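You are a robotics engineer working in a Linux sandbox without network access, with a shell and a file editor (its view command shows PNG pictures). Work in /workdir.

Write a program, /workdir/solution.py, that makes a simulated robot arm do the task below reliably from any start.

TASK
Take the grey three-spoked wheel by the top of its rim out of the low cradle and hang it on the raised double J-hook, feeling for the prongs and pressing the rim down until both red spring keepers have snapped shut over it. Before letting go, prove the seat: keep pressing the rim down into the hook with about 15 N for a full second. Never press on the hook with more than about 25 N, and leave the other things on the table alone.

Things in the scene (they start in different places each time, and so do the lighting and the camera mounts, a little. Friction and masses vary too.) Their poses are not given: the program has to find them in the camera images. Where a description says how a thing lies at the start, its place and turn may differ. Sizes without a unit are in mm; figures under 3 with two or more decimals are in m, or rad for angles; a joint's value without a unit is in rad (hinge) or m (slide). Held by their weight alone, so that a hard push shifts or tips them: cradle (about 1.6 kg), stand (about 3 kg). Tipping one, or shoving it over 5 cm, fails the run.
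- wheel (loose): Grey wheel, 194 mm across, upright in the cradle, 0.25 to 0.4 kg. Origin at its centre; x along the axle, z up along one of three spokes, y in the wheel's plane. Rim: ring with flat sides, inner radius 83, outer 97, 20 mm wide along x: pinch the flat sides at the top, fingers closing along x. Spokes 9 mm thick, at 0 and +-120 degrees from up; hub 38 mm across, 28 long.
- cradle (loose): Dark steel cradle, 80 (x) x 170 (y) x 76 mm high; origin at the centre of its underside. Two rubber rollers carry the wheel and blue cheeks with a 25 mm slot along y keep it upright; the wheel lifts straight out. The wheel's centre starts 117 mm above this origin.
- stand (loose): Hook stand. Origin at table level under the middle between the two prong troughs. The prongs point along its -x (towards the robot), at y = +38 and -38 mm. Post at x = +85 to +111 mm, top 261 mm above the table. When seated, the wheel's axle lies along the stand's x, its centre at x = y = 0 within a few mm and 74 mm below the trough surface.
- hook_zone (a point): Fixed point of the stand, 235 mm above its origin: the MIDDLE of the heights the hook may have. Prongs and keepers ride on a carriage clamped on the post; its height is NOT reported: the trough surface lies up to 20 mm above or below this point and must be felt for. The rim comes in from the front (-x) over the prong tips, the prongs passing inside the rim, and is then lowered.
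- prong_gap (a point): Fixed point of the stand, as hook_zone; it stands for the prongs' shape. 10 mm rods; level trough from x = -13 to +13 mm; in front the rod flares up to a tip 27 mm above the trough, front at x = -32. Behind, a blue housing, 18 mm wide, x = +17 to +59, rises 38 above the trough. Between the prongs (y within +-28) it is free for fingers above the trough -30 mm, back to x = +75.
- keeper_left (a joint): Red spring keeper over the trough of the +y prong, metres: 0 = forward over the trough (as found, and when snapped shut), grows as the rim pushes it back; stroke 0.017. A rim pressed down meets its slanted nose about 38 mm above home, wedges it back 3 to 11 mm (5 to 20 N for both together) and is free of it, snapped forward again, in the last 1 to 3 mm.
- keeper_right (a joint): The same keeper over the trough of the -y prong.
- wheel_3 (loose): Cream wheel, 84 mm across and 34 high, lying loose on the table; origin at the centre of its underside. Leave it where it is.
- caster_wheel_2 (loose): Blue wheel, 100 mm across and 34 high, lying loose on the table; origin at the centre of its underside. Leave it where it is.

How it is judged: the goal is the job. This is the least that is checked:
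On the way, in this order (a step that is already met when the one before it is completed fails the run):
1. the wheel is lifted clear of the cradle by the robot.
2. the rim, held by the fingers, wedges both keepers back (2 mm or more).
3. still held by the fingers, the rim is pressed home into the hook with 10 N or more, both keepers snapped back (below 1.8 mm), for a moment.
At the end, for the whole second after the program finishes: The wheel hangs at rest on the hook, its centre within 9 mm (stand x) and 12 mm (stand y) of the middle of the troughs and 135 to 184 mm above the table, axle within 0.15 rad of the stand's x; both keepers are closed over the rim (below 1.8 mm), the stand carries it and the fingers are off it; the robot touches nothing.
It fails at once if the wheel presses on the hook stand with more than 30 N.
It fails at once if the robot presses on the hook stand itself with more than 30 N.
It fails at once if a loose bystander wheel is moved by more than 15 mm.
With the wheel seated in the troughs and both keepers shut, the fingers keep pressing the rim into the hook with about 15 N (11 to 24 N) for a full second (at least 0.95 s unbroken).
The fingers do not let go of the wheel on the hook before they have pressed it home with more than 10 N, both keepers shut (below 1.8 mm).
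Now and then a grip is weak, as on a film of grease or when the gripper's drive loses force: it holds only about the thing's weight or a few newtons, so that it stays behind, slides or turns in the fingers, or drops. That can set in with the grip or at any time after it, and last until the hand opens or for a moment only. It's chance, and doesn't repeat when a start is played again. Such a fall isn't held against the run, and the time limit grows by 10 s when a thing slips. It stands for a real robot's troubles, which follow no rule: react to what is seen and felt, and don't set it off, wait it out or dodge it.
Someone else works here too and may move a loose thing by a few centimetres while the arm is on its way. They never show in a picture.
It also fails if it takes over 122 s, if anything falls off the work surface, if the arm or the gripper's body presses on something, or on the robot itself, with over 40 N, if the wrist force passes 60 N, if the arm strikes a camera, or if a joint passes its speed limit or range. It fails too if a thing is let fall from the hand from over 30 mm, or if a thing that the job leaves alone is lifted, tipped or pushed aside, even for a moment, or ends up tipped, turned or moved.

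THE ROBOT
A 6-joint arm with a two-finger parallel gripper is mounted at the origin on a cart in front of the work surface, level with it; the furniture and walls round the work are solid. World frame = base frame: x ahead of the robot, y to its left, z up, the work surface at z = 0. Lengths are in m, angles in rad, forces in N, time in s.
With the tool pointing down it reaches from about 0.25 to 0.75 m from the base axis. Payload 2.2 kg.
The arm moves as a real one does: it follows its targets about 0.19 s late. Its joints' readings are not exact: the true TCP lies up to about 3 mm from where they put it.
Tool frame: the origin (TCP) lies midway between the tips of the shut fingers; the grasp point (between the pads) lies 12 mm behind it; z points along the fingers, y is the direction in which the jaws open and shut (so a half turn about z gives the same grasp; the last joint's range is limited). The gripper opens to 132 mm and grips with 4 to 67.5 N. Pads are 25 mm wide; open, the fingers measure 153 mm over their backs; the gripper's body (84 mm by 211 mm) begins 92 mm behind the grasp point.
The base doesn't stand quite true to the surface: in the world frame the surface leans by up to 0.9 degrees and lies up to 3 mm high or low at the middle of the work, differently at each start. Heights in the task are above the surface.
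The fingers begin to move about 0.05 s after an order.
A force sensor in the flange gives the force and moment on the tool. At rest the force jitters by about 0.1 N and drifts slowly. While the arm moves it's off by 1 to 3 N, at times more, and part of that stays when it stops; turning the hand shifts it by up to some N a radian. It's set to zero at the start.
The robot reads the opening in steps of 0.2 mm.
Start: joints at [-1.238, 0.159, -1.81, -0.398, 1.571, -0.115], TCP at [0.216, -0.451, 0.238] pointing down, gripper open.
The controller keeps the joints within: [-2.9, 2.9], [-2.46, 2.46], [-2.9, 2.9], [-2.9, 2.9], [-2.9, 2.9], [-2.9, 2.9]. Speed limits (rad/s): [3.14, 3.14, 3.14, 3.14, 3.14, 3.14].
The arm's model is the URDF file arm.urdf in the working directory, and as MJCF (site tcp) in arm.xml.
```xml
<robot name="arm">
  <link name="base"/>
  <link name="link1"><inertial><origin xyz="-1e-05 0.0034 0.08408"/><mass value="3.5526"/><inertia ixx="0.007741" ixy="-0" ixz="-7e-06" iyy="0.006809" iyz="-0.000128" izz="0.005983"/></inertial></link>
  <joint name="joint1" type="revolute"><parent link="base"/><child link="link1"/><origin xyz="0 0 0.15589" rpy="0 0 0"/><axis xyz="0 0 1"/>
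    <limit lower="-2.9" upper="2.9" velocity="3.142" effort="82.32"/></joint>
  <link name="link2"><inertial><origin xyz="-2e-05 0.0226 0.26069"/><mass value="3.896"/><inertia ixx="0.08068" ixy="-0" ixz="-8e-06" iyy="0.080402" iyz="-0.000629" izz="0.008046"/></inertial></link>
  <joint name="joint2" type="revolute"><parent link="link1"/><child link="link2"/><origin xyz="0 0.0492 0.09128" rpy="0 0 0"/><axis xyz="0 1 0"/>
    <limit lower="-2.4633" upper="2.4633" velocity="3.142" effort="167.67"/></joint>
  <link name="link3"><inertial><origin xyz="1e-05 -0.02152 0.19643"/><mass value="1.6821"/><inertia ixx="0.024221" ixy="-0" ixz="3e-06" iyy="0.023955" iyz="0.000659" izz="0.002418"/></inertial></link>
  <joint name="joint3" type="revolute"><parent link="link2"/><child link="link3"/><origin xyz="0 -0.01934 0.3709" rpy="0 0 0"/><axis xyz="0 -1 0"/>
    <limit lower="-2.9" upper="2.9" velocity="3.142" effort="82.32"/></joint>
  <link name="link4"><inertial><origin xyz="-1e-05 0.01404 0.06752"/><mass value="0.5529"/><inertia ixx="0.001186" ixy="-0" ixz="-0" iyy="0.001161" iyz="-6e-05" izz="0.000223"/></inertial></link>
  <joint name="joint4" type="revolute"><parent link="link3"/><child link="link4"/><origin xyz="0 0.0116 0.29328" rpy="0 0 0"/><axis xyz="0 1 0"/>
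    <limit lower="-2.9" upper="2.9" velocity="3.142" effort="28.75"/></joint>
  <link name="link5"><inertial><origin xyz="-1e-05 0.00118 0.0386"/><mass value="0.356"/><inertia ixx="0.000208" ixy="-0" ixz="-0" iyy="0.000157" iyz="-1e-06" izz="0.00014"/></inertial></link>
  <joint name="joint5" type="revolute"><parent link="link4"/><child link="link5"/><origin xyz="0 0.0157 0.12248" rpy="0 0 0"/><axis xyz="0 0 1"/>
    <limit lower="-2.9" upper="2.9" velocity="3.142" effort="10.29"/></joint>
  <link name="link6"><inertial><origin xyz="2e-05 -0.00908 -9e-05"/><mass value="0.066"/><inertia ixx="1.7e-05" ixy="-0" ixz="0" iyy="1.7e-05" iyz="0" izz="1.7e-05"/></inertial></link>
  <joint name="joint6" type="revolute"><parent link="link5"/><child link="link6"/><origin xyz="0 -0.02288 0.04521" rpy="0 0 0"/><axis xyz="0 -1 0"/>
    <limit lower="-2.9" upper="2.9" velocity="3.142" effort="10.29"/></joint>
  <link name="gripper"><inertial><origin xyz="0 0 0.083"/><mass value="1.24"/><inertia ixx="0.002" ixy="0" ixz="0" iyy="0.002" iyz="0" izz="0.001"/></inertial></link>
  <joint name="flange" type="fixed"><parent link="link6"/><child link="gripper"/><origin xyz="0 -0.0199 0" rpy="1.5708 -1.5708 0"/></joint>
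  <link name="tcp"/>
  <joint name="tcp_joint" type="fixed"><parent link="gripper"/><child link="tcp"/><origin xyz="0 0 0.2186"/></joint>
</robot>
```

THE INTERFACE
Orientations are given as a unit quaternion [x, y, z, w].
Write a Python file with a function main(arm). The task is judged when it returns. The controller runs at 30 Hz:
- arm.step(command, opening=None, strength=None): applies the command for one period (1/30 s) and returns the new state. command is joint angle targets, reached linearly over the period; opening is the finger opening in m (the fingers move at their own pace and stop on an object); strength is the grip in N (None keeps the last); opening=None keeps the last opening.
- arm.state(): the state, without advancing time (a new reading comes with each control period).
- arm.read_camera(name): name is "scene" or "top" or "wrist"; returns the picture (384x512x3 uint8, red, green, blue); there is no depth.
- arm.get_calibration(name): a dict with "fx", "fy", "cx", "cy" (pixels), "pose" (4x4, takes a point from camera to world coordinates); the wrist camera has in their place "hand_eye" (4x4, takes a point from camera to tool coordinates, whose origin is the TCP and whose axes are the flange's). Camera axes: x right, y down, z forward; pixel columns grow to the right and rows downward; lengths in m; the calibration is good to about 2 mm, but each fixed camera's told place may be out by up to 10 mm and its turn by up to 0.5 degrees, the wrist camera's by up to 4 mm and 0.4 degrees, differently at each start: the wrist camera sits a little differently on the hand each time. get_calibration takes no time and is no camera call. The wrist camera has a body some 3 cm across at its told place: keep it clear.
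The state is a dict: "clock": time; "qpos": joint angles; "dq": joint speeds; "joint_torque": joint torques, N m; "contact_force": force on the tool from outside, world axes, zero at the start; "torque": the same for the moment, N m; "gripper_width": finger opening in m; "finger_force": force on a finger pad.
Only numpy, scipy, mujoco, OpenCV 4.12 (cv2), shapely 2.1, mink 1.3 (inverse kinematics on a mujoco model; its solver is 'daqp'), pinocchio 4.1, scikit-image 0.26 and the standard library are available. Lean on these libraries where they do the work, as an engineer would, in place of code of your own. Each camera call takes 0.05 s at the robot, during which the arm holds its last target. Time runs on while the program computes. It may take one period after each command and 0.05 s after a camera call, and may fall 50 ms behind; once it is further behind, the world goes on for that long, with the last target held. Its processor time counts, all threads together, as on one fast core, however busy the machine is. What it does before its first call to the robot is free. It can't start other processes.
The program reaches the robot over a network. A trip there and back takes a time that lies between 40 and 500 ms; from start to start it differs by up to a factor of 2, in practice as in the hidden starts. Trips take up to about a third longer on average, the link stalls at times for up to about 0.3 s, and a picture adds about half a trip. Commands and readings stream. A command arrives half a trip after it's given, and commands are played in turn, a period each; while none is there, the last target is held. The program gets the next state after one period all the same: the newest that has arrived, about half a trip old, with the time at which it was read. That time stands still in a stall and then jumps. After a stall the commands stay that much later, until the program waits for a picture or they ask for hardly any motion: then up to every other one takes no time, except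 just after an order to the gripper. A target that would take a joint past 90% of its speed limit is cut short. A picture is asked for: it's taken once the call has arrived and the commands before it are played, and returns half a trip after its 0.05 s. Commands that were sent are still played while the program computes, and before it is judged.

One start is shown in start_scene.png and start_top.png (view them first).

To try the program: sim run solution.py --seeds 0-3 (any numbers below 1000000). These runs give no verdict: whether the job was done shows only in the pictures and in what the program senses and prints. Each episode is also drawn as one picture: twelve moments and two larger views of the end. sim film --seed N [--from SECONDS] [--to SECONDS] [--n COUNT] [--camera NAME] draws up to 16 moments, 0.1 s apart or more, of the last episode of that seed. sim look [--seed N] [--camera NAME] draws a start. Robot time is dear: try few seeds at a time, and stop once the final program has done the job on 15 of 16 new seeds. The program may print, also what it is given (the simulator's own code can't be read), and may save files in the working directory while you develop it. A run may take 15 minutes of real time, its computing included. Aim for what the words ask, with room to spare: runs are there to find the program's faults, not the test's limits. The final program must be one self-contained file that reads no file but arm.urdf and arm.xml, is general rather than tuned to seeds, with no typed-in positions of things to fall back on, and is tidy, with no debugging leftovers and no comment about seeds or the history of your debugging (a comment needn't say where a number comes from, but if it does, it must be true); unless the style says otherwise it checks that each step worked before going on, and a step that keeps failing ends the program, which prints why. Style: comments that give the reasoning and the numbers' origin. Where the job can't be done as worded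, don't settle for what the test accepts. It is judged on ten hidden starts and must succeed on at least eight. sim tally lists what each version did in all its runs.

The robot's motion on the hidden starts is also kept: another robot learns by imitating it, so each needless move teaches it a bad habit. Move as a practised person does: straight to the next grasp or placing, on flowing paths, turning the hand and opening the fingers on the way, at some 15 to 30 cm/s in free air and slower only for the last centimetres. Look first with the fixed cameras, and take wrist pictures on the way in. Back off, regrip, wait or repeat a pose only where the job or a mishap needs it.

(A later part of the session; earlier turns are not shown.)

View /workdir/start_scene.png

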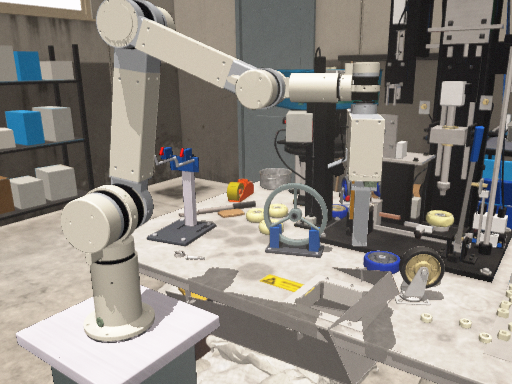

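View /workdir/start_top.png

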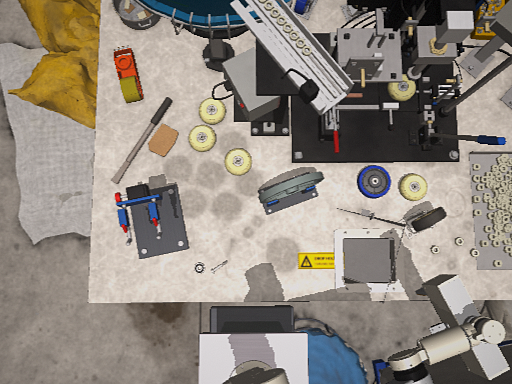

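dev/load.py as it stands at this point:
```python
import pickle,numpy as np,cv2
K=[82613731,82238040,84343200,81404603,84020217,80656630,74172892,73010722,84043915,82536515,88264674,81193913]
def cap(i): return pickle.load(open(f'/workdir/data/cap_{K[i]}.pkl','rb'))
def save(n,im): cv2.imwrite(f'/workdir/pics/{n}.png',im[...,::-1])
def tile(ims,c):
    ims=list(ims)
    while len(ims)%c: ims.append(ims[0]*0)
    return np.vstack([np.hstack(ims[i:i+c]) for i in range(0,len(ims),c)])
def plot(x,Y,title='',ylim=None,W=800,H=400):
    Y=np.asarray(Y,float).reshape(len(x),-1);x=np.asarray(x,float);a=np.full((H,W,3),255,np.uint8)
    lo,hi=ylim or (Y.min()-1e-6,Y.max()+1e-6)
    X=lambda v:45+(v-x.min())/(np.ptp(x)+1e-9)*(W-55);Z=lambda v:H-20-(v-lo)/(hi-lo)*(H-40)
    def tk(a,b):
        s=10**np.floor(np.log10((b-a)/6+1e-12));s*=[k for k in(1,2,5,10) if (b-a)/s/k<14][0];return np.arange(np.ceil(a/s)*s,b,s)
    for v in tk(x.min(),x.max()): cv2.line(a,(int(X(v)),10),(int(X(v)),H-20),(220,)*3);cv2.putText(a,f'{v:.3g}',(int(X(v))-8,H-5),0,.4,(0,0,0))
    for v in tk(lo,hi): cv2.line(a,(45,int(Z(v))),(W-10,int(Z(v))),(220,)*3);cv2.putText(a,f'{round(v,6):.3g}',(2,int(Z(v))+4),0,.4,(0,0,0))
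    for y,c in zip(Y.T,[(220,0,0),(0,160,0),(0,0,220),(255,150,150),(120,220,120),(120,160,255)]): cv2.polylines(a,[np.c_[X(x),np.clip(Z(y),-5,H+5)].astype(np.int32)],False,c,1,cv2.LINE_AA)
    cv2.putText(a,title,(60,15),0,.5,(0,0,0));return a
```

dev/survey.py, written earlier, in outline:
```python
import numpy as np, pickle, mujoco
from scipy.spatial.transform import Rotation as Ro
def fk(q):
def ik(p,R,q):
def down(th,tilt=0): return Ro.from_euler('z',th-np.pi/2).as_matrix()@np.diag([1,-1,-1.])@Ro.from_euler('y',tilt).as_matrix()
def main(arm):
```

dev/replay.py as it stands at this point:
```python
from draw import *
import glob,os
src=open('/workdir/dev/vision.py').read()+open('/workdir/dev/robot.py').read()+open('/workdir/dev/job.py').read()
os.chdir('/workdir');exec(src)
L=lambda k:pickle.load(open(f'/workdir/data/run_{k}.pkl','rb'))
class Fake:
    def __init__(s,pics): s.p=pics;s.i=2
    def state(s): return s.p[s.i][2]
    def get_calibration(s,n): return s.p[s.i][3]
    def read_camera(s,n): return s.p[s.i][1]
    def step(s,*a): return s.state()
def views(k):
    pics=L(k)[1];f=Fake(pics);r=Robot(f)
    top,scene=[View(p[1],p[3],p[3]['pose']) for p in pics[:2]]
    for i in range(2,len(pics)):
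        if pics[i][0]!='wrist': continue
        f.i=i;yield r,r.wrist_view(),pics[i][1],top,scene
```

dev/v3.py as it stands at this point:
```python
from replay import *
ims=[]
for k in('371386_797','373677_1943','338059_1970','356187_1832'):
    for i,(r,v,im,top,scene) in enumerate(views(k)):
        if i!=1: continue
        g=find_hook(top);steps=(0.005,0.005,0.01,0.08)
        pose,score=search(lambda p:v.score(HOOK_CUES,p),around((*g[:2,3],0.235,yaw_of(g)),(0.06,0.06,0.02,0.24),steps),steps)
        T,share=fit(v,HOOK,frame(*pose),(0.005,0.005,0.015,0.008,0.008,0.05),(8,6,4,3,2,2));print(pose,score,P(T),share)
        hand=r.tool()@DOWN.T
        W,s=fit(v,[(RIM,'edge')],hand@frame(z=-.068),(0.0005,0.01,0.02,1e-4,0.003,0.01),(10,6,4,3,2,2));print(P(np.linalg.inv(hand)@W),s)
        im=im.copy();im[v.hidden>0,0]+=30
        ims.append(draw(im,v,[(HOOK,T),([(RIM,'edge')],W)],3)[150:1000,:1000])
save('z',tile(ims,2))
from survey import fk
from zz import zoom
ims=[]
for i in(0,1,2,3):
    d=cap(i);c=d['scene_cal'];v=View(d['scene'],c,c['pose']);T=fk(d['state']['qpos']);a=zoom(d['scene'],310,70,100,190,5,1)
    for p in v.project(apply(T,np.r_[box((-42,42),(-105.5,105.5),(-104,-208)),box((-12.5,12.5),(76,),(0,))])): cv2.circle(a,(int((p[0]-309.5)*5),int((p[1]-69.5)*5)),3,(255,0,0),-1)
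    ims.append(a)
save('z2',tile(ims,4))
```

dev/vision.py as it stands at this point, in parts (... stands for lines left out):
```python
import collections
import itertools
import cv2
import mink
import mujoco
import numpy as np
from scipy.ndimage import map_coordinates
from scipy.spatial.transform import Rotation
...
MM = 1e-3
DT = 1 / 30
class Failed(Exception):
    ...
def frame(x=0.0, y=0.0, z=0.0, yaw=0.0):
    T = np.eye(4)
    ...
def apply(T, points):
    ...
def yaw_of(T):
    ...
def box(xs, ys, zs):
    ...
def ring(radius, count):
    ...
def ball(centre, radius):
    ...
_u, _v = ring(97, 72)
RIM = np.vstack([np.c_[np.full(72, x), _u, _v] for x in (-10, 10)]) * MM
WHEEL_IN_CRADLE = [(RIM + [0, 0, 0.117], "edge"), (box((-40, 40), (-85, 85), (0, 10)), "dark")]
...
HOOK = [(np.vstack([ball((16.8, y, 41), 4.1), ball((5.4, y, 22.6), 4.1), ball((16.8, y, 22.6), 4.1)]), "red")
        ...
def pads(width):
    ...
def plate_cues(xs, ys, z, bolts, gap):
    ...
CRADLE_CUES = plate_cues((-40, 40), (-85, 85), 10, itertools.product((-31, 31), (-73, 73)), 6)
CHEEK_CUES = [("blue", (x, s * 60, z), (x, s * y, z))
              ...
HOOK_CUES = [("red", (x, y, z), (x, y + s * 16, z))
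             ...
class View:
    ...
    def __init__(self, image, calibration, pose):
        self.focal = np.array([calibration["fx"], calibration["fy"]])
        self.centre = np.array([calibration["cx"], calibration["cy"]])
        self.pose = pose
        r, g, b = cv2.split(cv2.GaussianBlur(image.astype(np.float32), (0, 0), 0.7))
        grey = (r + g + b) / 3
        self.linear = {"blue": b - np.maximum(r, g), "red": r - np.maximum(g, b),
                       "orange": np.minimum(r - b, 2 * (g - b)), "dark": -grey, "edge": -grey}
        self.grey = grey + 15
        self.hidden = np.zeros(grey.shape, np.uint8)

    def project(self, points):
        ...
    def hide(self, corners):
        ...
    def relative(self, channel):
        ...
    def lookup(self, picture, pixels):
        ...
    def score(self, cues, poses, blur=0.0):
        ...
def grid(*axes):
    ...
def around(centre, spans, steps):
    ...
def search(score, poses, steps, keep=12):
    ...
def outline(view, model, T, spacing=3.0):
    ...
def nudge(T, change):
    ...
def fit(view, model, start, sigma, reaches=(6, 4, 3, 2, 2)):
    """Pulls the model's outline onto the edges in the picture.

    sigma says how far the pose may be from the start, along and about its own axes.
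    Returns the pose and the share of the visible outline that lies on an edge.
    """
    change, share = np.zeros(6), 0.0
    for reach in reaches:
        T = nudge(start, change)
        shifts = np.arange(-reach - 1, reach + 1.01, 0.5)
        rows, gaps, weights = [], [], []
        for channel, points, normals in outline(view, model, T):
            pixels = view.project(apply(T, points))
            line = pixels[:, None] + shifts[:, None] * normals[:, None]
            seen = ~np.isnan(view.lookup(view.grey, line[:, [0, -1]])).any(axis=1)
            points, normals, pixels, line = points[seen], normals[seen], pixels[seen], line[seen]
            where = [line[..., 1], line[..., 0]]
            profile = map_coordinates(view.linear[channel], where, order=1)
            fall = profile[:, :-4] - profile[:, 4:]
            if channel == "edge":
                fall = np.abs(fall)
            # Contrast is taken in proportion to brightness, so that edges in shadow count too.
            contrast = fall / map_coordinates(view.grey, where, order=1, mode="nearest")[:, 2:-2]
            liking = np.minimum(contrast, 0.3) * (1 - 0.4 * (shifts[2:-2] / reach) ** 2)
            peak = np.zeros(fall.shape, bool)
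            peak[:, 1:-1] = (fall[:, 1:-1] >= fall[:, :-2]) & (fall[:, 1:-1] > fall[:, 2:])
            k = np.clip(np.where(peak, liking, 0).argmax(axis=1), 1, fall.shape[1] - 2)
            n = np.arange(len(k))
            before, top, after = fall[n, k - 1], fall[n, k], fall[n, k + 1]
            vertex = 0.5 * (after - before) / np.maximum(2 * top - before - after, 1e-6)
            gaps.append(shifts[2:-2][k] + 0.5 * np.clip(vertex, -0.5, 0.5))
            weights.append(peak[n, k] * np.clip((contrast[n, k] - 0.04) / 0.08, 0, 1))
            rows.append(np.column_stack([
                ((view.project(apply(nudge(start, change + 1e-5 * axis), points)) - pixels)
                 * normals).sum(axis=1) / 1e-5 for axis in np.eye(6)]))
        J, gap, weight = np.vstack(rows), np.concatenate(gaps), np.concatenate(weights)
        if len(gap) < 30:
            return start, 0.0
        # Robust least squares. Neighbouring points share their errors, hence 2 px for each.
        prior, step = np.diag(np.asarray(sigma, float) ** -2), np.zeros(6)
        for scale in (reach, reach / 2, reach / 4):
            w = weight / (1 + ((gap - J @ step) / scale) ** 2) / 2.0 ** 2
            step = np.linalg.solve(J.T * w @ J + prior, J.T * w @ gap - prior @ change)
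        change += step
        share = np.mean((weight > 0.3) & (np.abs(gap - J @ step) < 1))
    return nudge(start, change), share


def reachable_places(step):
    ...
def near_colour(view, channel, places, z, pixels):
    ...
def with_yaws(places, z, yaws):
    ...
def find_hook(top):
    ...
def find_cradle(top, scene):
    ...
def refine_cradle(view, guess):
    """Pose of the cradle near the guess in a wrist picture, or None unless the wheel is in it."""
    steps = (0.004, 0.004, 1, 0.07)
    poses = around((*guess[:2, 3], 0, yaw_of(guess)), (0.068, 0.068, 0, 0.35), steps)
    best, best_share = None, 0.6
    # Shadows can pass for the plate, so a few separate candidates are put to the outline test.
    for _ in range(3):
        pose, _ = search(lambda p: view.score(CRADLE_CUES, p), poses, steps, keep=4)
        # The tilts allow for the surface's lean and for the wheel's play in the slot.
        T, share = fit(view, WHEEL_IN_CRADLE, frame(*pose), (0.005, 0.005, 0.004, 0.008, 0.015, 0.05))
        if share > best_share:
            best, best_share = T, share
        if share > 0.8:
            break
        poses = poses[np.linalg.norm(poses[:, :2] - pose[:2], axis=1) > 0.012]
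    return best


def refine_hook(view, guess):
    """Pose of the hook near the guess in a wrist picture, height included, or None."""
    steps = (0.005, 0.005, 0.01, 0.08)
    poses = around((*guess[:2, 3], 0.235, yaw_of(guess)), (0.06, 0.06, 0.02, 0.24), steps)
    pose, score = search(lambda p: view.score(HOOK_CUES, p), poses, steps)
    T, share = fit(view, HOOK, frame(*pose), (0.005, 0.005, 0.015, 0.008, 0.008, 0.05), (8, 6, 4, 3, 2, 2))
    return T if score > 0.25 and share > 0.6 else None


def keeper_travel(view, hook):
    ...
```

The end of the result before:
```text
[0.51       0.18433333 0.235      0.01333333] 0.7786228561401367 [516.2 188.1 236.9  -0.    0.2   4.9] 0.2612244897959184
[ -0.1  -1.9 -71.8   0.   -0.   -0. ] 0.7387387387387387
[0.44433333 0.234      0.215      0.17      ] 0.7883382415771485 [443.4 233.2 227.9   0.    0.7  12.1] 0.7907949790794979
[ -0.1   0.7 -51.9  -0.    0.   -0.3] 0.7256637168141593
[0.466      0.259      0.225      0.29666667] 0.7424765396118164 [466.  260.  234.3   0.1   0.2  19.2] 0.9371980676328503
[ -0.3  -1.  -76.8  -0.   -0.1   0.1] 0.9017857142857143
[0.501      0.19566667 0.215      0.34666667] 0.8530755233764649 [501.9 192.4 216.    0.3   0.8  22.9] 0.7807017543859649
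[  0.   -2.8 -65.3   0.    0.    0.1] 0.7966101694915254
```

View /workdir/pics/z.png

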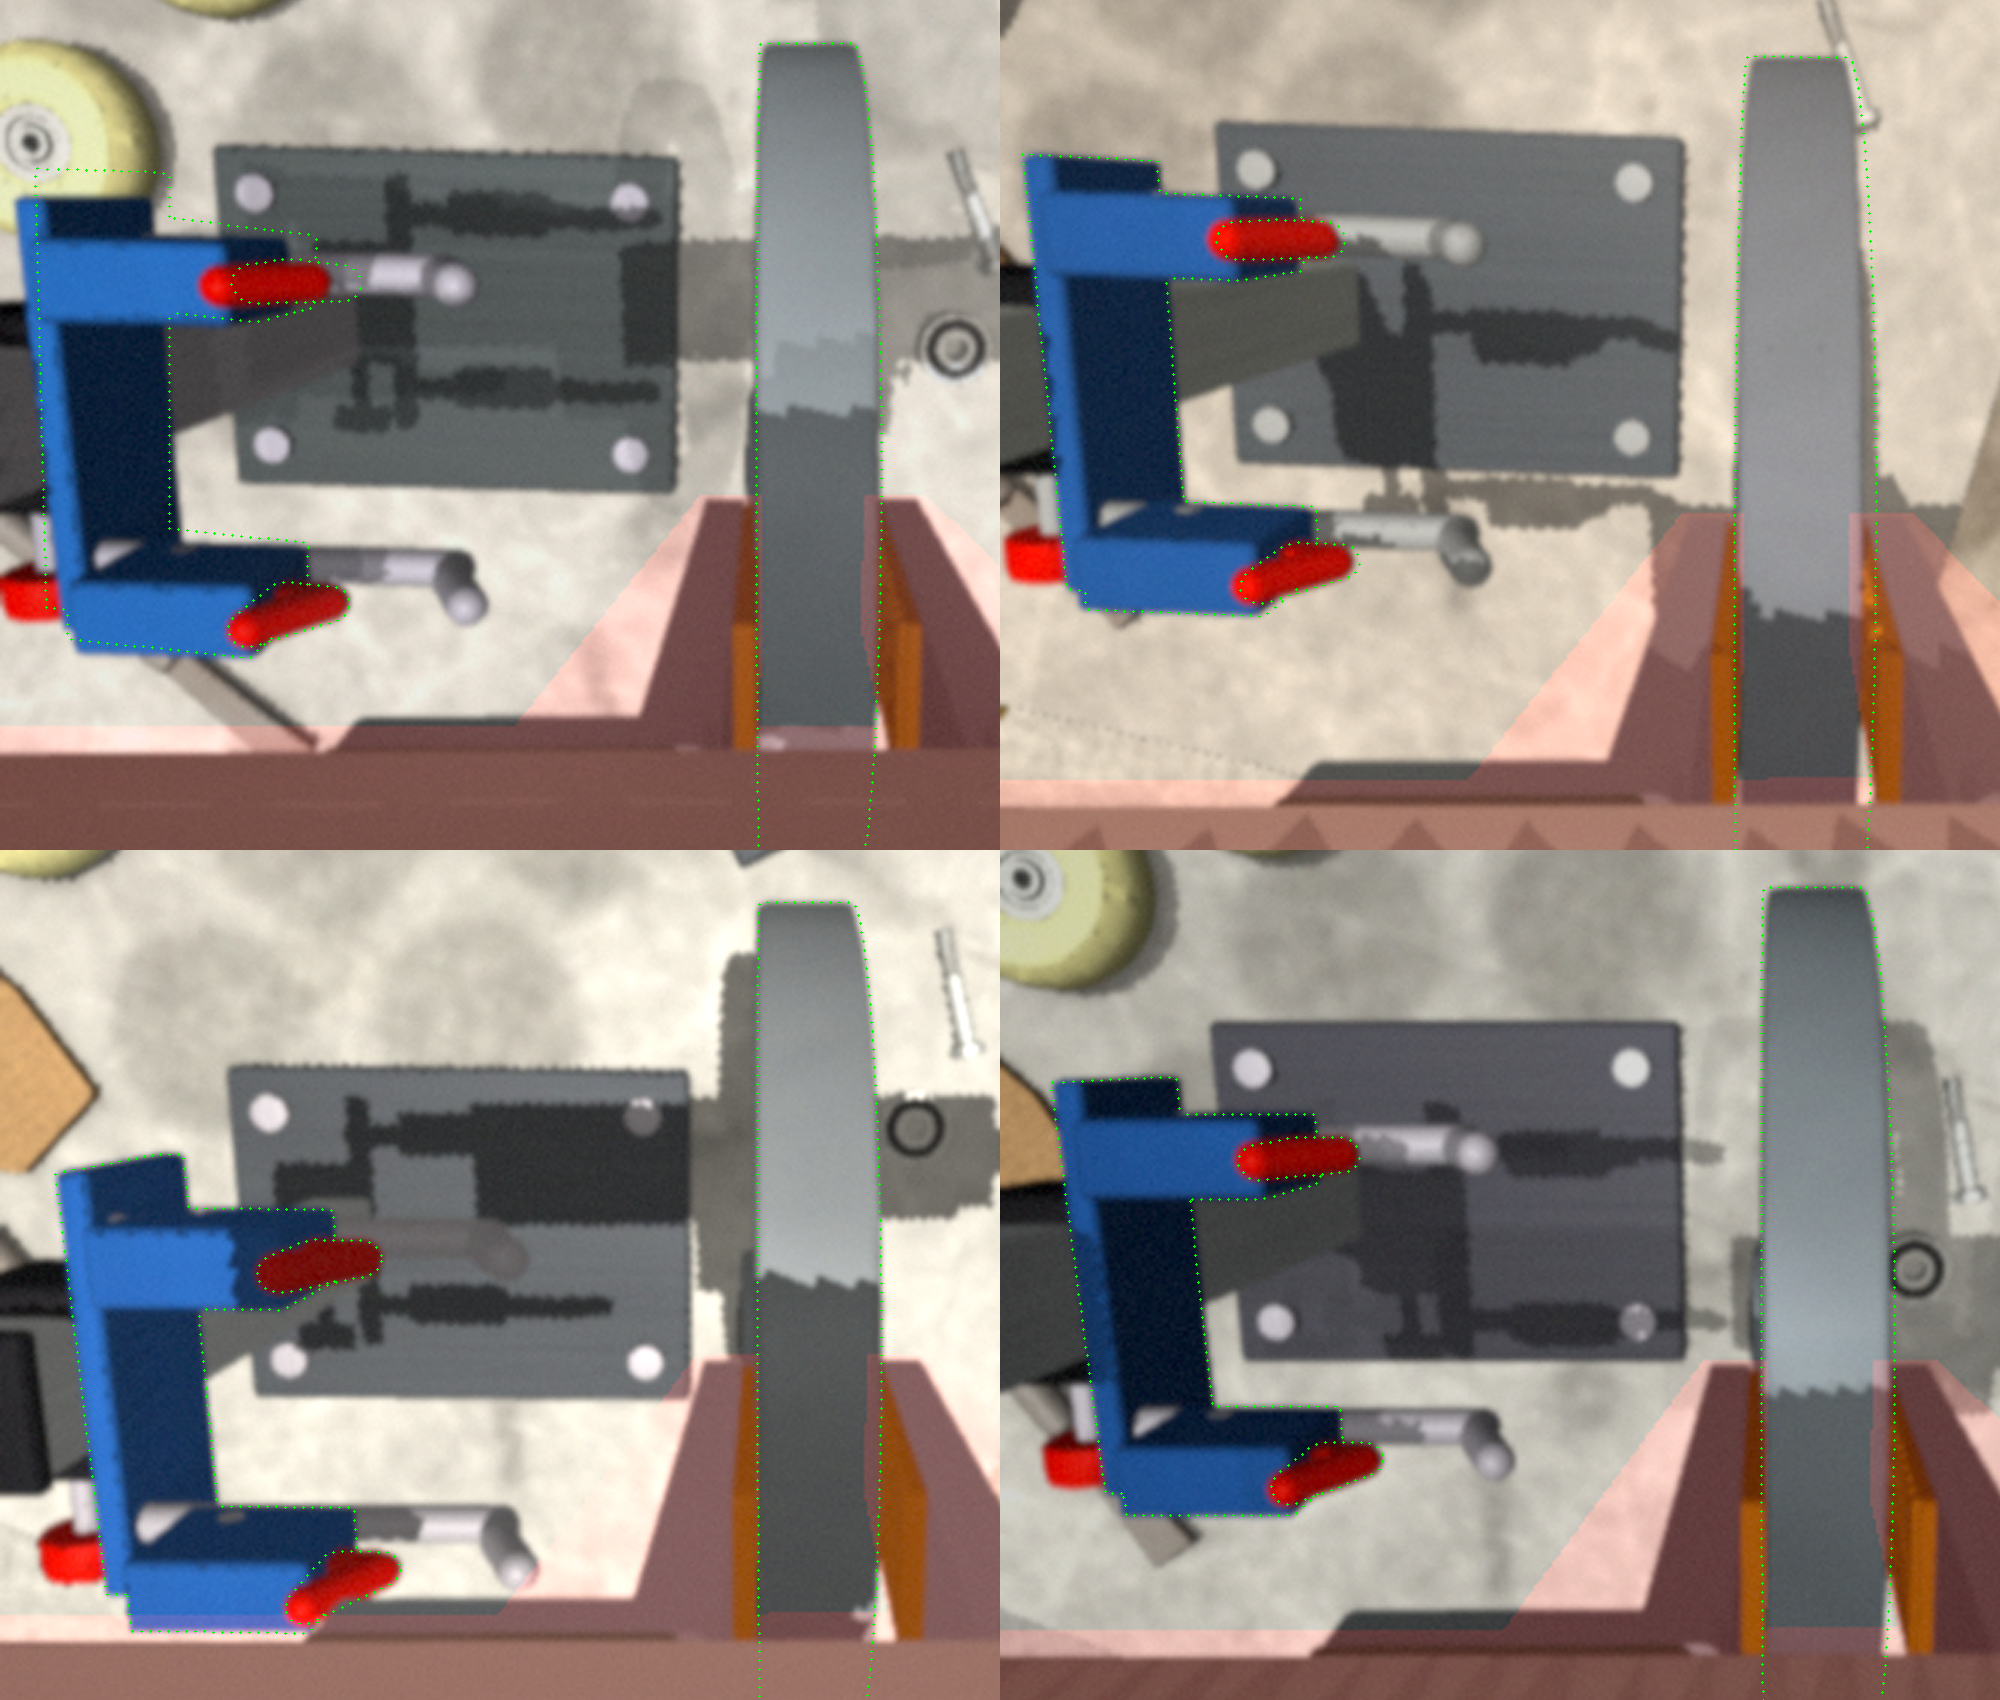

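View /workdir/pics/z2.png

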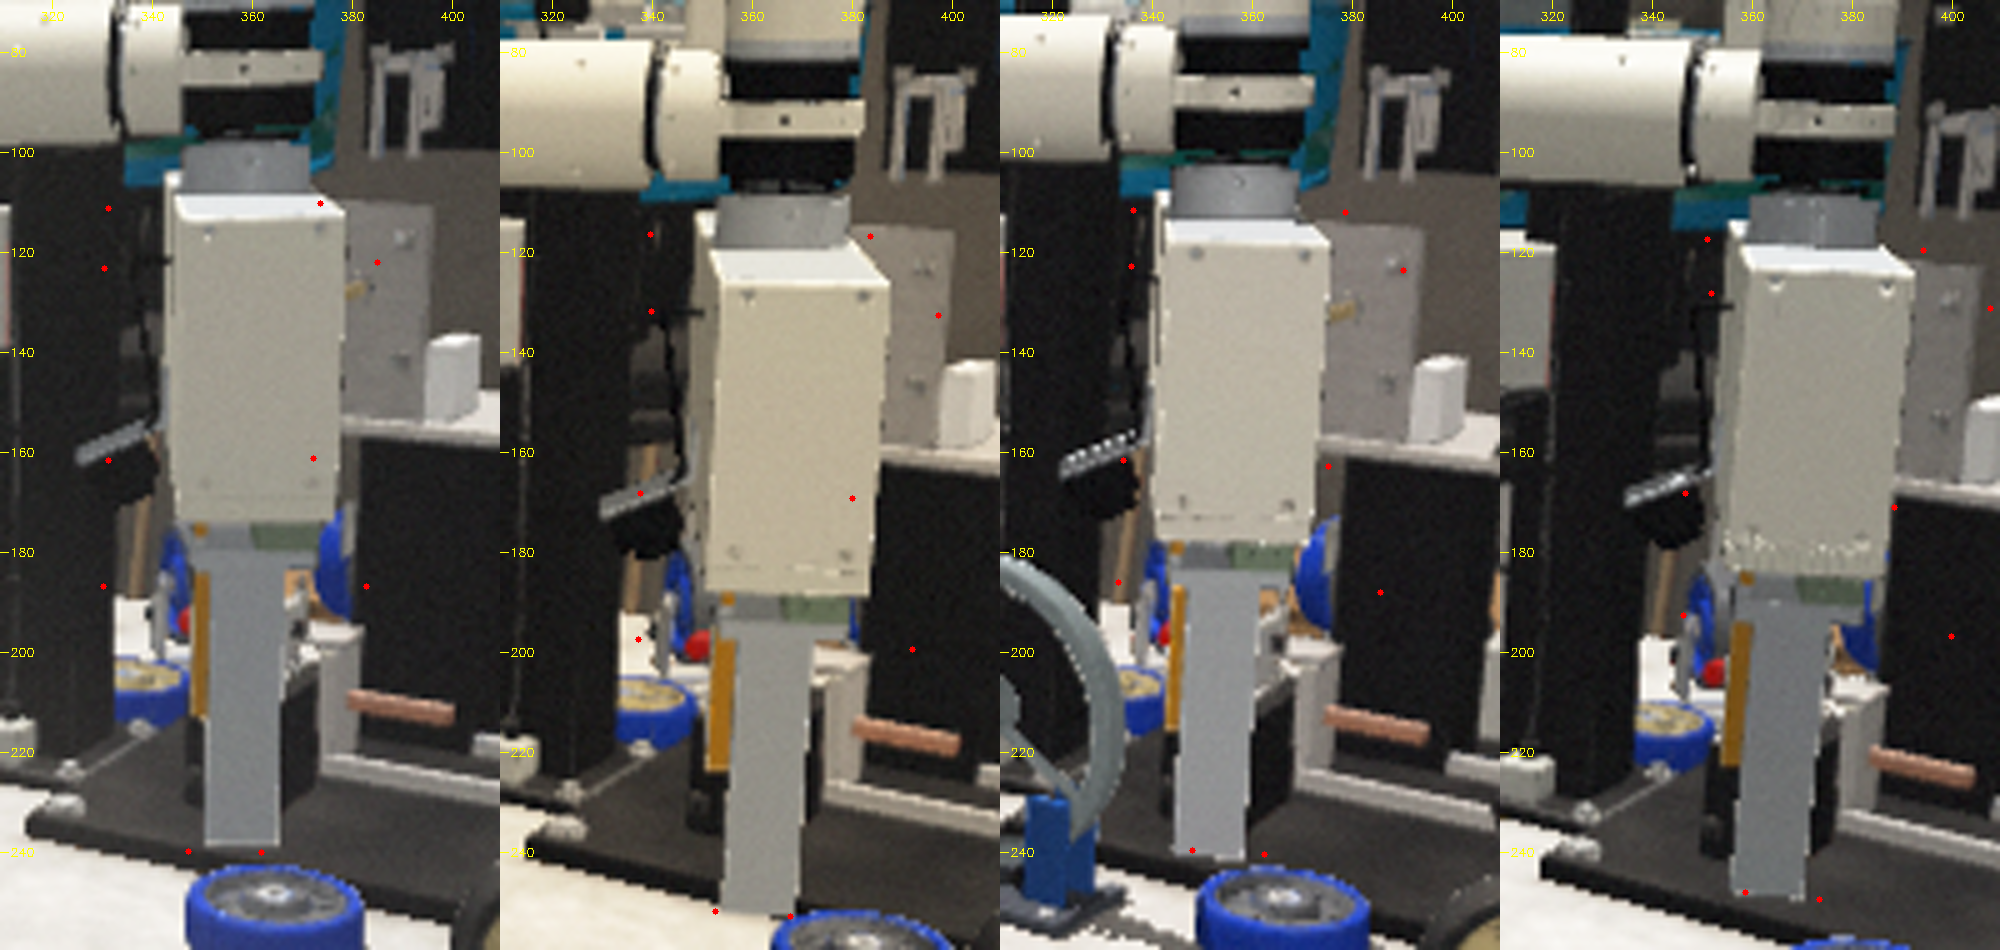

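```bash
cd /workdir/dev; cat > pl.py <<'E'
from load import *
import sys
from survey import fk
out=[]
for k in sys.argv[1:]:
    log,pics,M=pickle.load(open(f'/workdir/data/run_{k}.pkl','rb'))
    t=np.array([l[2]['clock'] for l in log]);home=M['home'];c,s=np.cos(home[3]),np.sin(home[3]);R=np.array([[c,-s,0],[s,c,0],[0,0,1]])
    F=np.array([np.r_[l[2]['contact_force']@R,l[2]['torque']@R] for l in log])-M['zero']
    m=1e3*(np.array([fk(l[2]['qpos'])[:3,3] for l in log])-home[:3])@R;cm=1e3*(np.array([fk(l[0])[:3,3] for l in log])-home[:3])@R
    a=t>M['t0'];b=a&(m[:,2]<50)&(np.arange(len(t))<=np.argmax(F[:,2]*a))
    G=np.c_[F[:,:3],F[:,3:5]*5]
    out+=[plot(t[a],G[a],k+' F, 5Mx(pink), 5My',W=660,H=330),plot(m[b,2],G[b],'vs h',W=660,H=330),plot(t[a],np.c_[m,cm][a],'pos',(-8,10),W=660,H=330)]
save('p',tile(out,3))
E
python3 pl.py 373677_1943 338059_1970 356187_1832
cat > exp2.py <<'E'

def main(arm):
    r=Robot(arm)
    def probe(start,d,n):
        r.move([(np.array(p,float),.25) for p in start],opening=.07);r.hold(.6);z=r.load()
        for i in range(int(n/.008/DT)):
            r.step(r.target+np.array(d)*.008*DT)
            if np.linalg.norm((r.load()-z)[:3])>5: break
        print(r.pose().round(4),(r.load()-z).round(1))
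    probe([(.52,-.17,.24,0),(.55,-.17,.215,0),(.625,-.17,.215,0)],(0,0,1,0),.04)
    probe([(.625,-.17,.22,0),(.62,-.10,.22,0)],(0,0,1,0),.03)
    probe([(.62,-.10,.22,0),(.585,-.06,.225,0)],(1,0,0,0),.04)
    probe([(.58,-.06,.22,0),(.55,-.15,.22,0),(.555,-.15,.27,0)],(1,0,0,0),.04)
    r.move([(r.target-[.03,0,0,0],.2)])
E
cat vision.py robot.py exp2.py > e2.py; cd ..; sim run dev/e2.py --seeds 8
```

View /workdir/pics/p.png

```text
seed 8: stopped at 16.03 s: the arm or the gripper's body pressed on something with over 40 N (gripper body/arm wrist3 on feeder_controller_c5) (16.03 s)
  peaks (forces smoothed over 0.04 s; joint_speed as a share of its limit): {'wrist_N': 40.88, 'joint_speed': 0.25}
  printed:
    [ 0.6242 -0.1697  0.2313 -0.    ] [ 1.3  0.4 -5.   0.   0.4  0. ]
    [ 6.190e-01 -9.930e-02  2.314e-01  6.000e-04] [ 1.6 -0.7 -5.5  0.1  0.5  0. ]
    [ 0.6205 -0.06    0.225   0.    ] [-0.6  0.3 -0.5  0.   0.   0. ]
seed 8 drawn, picture: /workdir/pics/film_21_8.png
1 run
```

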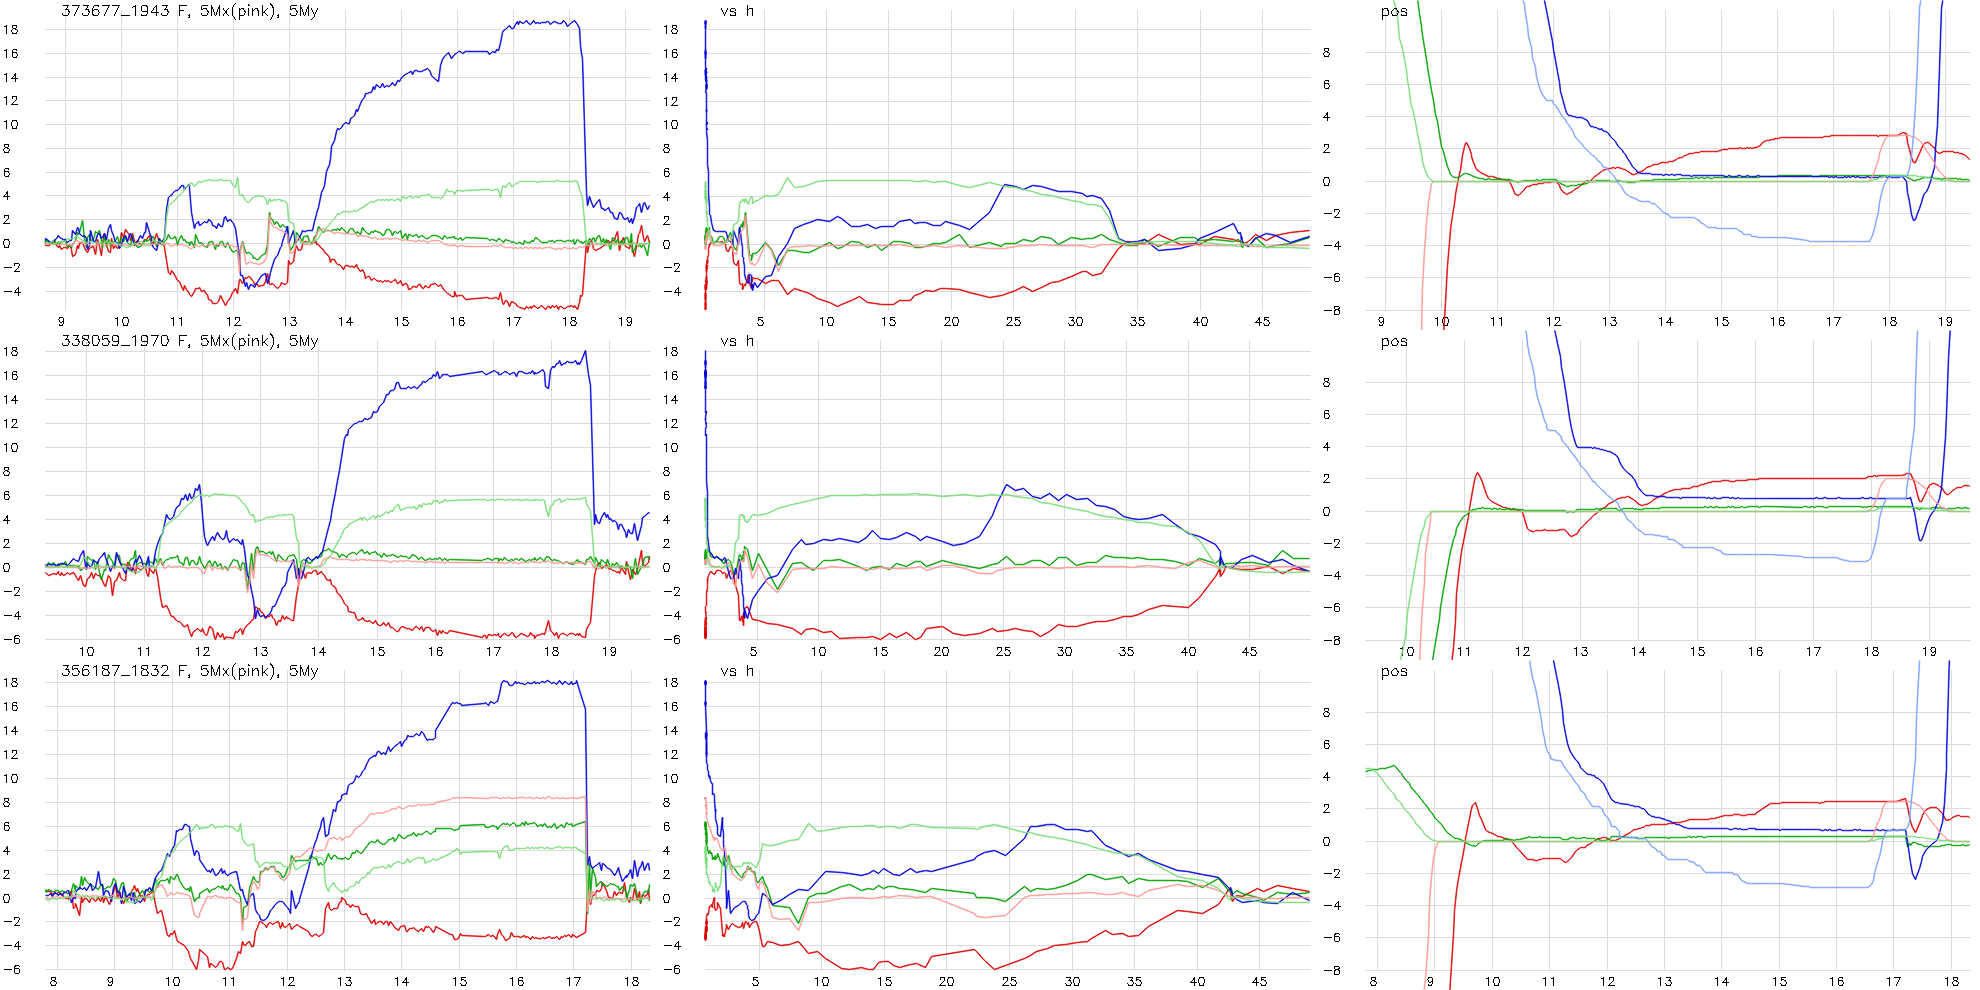

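```bash
cd /workdir/dev; python3 - <<'E'
s=open('vision.py').read()
s=s.replace('''"dark": -grey, "edge": -grey}
''','''"dark": -grey, "edge": -grey}
        self.linear["not orange"] = -self.linear["orange"]
''')
s=s.replace('''            contrast = fall / map_coordinates(view.grey, where, order=1, mode="nearest")[:, 2:-2]
''','''            grey = map_coordinates(view.grey, where, order=1, mode="nearest")
            contrast = fall / grey[:, 2:-2]
            if channel in ("red", "blue"):
                # An edge with the colour on both sides only parts a lit face from a shaded one.
                beyond = map_coordinates(view.relative(channel), [
                    c + 2.5 * n[:, None] for c, n in zip(where, normals.T[::-1])], order=1)
                contrast = contrast * (beyond[:, 2:-2] < 0.3)
''')
s=s.replace('''    T, share = fit(view, HOOK, frame(*pose), (0.005, 0.005, 0.015, 0.008, 0.008, 0.05), (8, 6, 4, 3, 2, 2))
    return T if score > 0.25 and share > 0.6 else None
''','''    best, best_share = None, 0.6
    # The cues fix the place better than the turn, so other turns are tried if the fit is poor.
    for yaw in (yaw_of(guess), pose[3], pose[3] - 0.15, pose[3] + 0.15):
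        start = frame(*pose) @ frame(0.03, yaw=yaw - pose[3]) @ frame(-0.03)
        T, share = fit(view, HOOK, start, (0.01, 0.01, 0.02, 0.008, 0.008, 0.1), (12, 9, 6, 4, 3, 2, 2))
        print('  hook fit',round(score,2),round(share,2)) #DBG
        if score > 0.25 and share > best_share:
            best, best_share = T, share
        if share > 0.8:
            break
    return best
''')
open('vision.py','w').write(s)
E
cat > v3.py <<'E'
from replay import *
import sys,time
ims=[]
for k in sys.argv[1:]:
    for i,(r,v,im,top,scene) in enumerate(views(k)):
        hand=r.tool()@DOWN.T
        if i==1: t=time.process_time();H=refine_hook(v,find_hook(top));print(k,P(H),time.process_time()-t)
        if i in(2,3):
            T,s=fit(v,HOOK[2:],H,(0.004,0.004,0.003,0.004,0.004,0.02),(8,6,4,2,2));print('    hook again',P(np.linalg.inv(H)@T),round(s,2))
        if i in(1,2):
            v.hidden[:290]=0
            W,s=fit(v,[(RIM,'not orange')],hand@frame(z=-.068),(0.0005,0.001,0.02,1e-4,0.001,0.001),(6,4,3,2,2));print('    z',P(np.linalg.inv(hand)@W),round(s,2))
            v.hidden[130:]=1
            W,s=fit(v,[(RIM,'edge')],W,(0.0005,0.01,0.0001,1e-4,0.001,0.01),(10,6,4,3,2,2));print('    y',P(np.linalg.inv(hand)@W),round(s,2))
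            ims.append(draw(im,v,[([(RIM,'edge')],W)],4)[200:1300,920:1270])
save('z',tile(ims,7))
E
OMP_NUM_THREADS=1 python3 v3.py 371386_797 373677_1943 338059_1970 356187_1832
```

View /workdir/pics/z.png

```text
  hook fit 0.78 0.83
371386_797 [520.  188.8 233.3   0.    1.    9.8] 0.32579329199999996
    z [ -0.1  -0.1 -73.4   0.    0.   -0. ] 0.84
    y [ -0.1  -2.2 -73.4  -0.    0.   -0.1] 0.91
  hook fit 0.79 0.8
  hook fit 0.79 0.8
  hook fit 0.79 0.79
  hook fit 0.79 0.81
373677_1943 [443.5 233.2 227.9   0.    0.8  12.2] 0.5253710629999999
    z [ -0.1  -1.  -72.7  -0.    0.   -0. ] 0.91
    y [ -0.2  -1.6 -72.7  -0.    0.   -0.2] 0.9
    hook again [-0.5 -2.3  1.8  0.1  0.1  0. ] 0.84
    z [ -0.1  -1.  -72.4  -0.    0.   -0. ] 0.39
    y [ -0.3  -1.6 -72.4  -0.    0.   -0.3] 0.88
    hook again [ 0.6 -1.3 -0.  -0.   0.1 -0.1] 0.82
  hook fit 0.74 0.94
338059_1970 [466.  260.  234.3   0.1   0.2  19.2] 0.33714368699999997
    z [ -0.1  -0.3 -73.7  -0.   -0.    0. ] 0.64
    y [ -0.1  -0.6 -73.7  -0.   -0.    0.1] 0.94
    hook again [-1.1 -0.8  0.   0.   0.1  0.1] 0.86
    z [ -0.2  -0.2 -74.3  -0.   -0.    0. ] 0.45
    y [ -0.2  -0.6 -74.3  -0.   -0.    0.1] 0.92
    hook again [-1.2 -0.3  1.5 -0.   0.   0.2] 0.86
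  hook fit 0.85 0.78
  hook fit 0.85 0.79
  hook fit 0.85 0.78
  hook fit 0.85 0.78
356187_1832 [501.8 192.3 216.    0.3   0.8  22.9] 0.6284343020000001
    z [ -0.1  -0.2 -72.6   0.    0.   -0. ] 0.78
    y [ -0.1  -3.8 -72.6  -0.    0.   -0.1] 0.93
    hook again [-1.2 -0.9 -0.1  0.   0.1 -0. ] 0.84
    z [ -0.2  -0.5 -73.2  -0.   -0.   -0. ] 0.48
    y [ -0.1  -0.9 -73.2  -0.   -0.   -0. ] 0.9
    hook again [-1.2 -0.   0.6  0.   0.1 -0. ] 0.73
```

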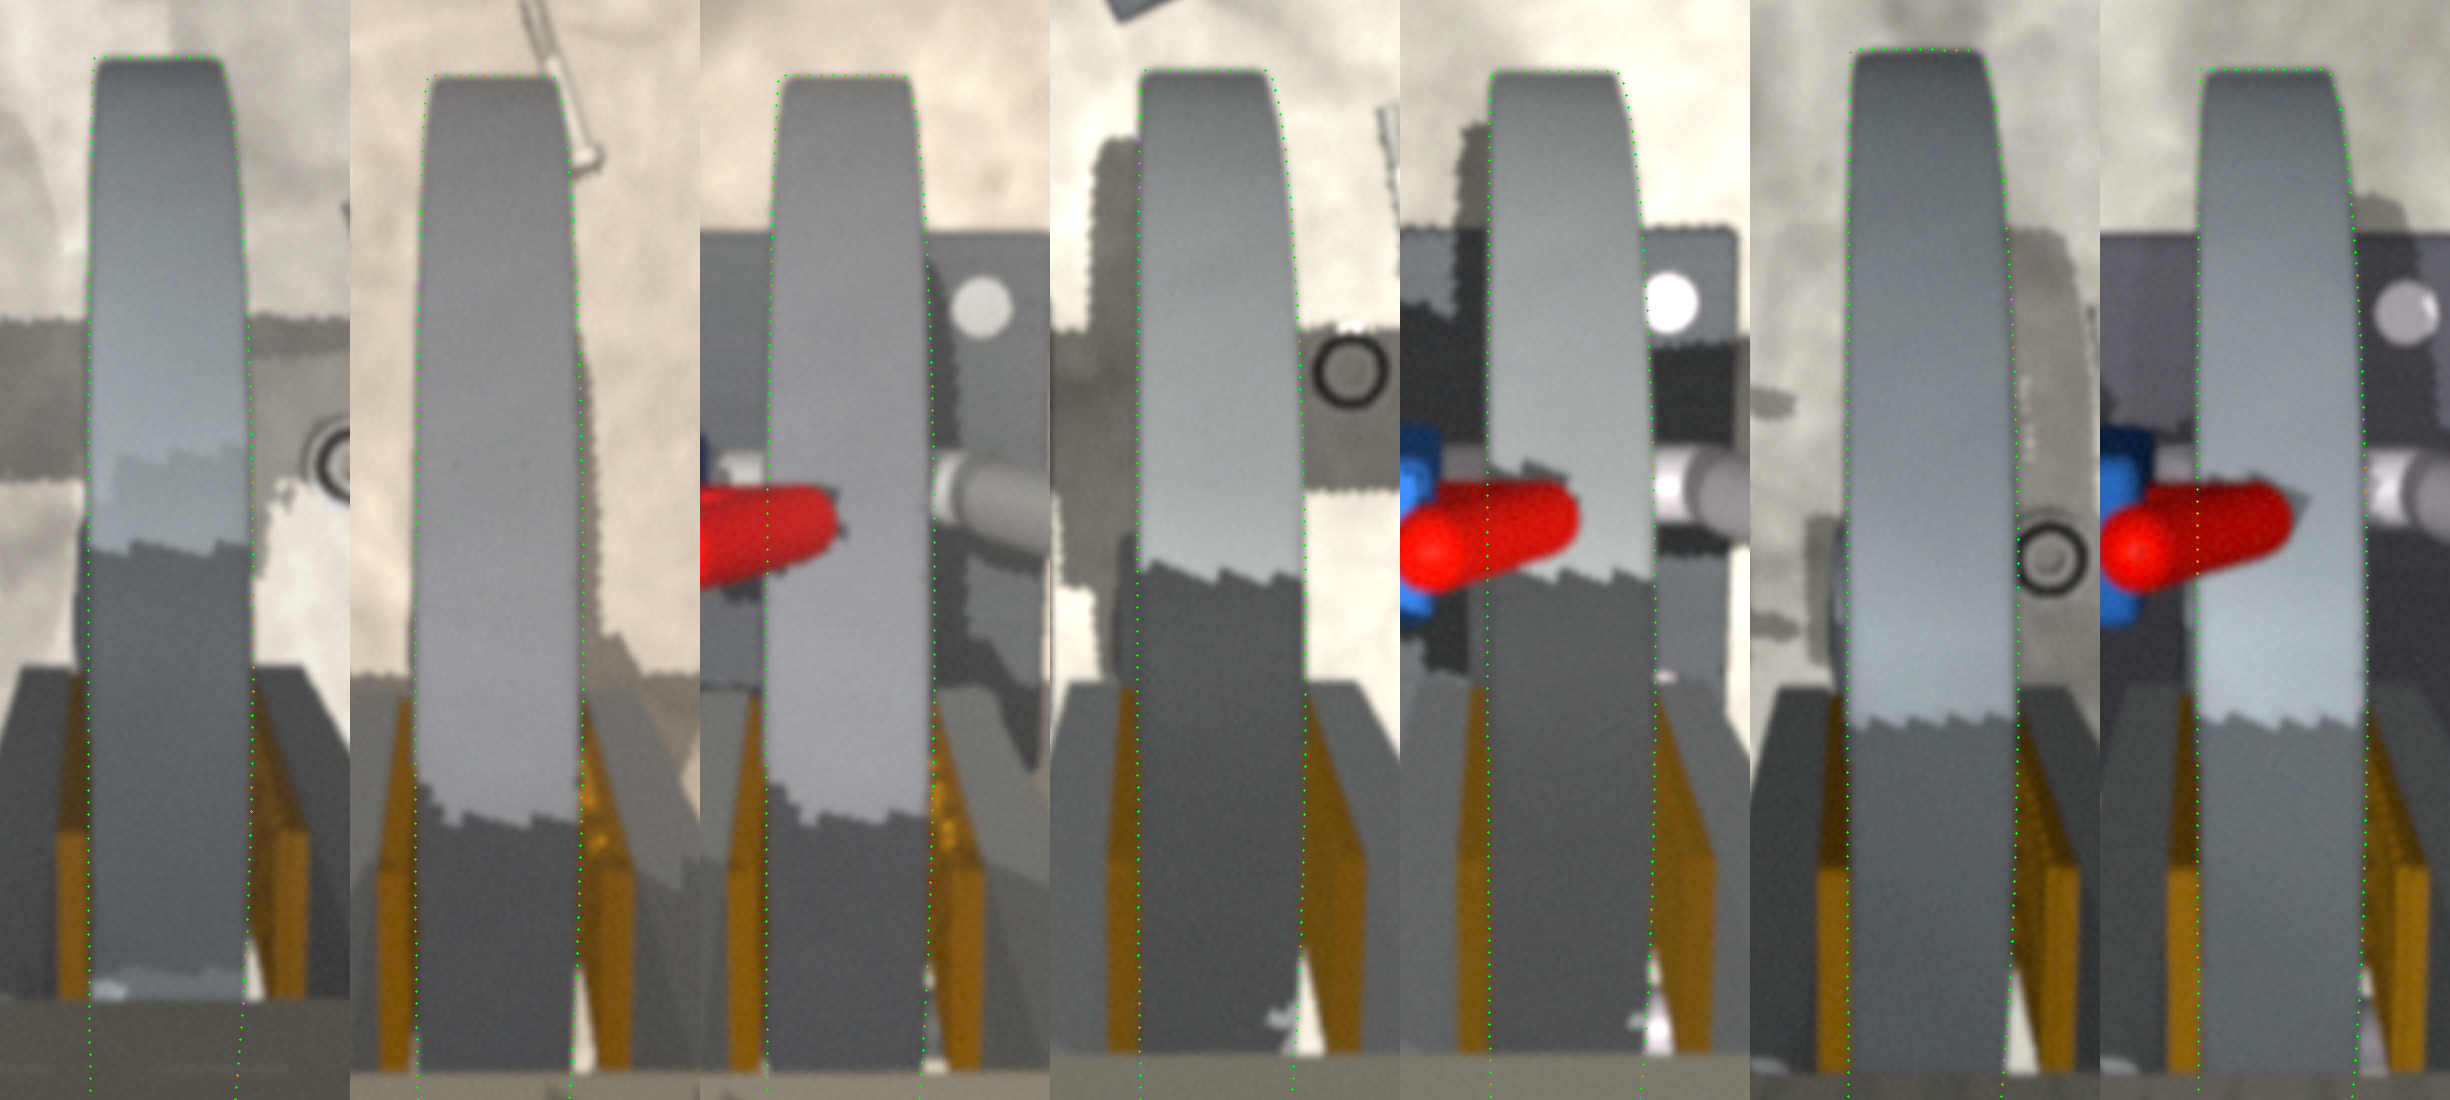

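```bash
cd /workdir/dev; cat > s1.py <<'E'
from load import *
import sys
from survey import fk
out=[]
for k in sys.argv[1:]:
    log,pics,M=pickle.load(open(f'/workdir/data/run_{k}.pkl','rb'))
    t=np.array([l[2]['clock'] for l in log]);m=np.array([fk(l[2]['qpos'])[:3,3] for l in log]);c=np.array([fk(l[0])[:3,3] for l in log])
    for p in pics[2:4]:
        tp=p[2]['clock'];i=np.searchsorted(t,tp)-1
        print(k,'trip',round((pics[1][2]['clock']-pics[0][2]['clock']-.05)/1.5,2),'before',round(t[i]-tp,2),((m[i]-c[i])*1e3).round(1),'at',((fk(p[2]['qpos'])[:3,3]-c[i])*1e3).round(1),'after',[(float(round(t[j]-tp,2)),((m[j]-c[i])*1e3).round(1).tolist()) for j in(i+1,i+4,i+7)])
E
python3 s1.py 373677_1943 338059_1970 356187_1832
```

```text
373677_1943 trip 0.2 before -0.35 [-7.  -7.6  2. ] at [-0.6 -0.5  0.3] after [(0.12, [-0.3, -0.3, 0.1]), (0.21, [-0.2, -0.2, 0.1]), (0.3, [-0.1, -0.1, 0.0])]
373677_1943 trip 0.2 before -0.35 [  2.4 -13.2  -2.4] at [-0.3 -1.4 -0.7] after [(0.16, [-0.5, -0.6, -0.5]), (0.26, [-0.5, -0.4, -0.5]), (0.36, [-0.3, -0.2, -0.3])]
338059_1970 trip 0.33 before -0.58 [-18.  -29.6   0.6] at [-0.3 -0.3  0.1] after [(0.15, [-0.1, -0.2, 0.0]), (0.28, [-0.0, -0.1, -0.0]), (0.38, [-0.0, -0.0, -0.0])]
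338059_1970 trip 0.33 before -0.56 [ 11.7 -31.5  -4.6] at [-0.  -0.5 -0.3] after [(0.17, [0.0, -0.3, -0.2]), (0.28, [0.0, -0.1, -0.1]), (0.39, [-0.0, -0.1, -0.1])]
356187_1832 trip 0.19 before -0.45 [-23.4 -33.9  -1.1] at [-1.1 -0.9  0.7] after [(0.09, [-0.7, -0.5, 0.3]), (0.2, [-0.4, -0.3, 0.1]), (0.3, [-0.2, -0.2, 0.0])]
356187_1832 trip 0.19 before -0.34 [ -0.3 -13.1  -3.9] at [-0.3 -0.8 -0.6] after [(0.22, [-0.1, -0.3, -0.2]), (0.32, [-0.0, -0.2, -0.1]), (0.42, [-0.0, -0.1, -0.1])]
```

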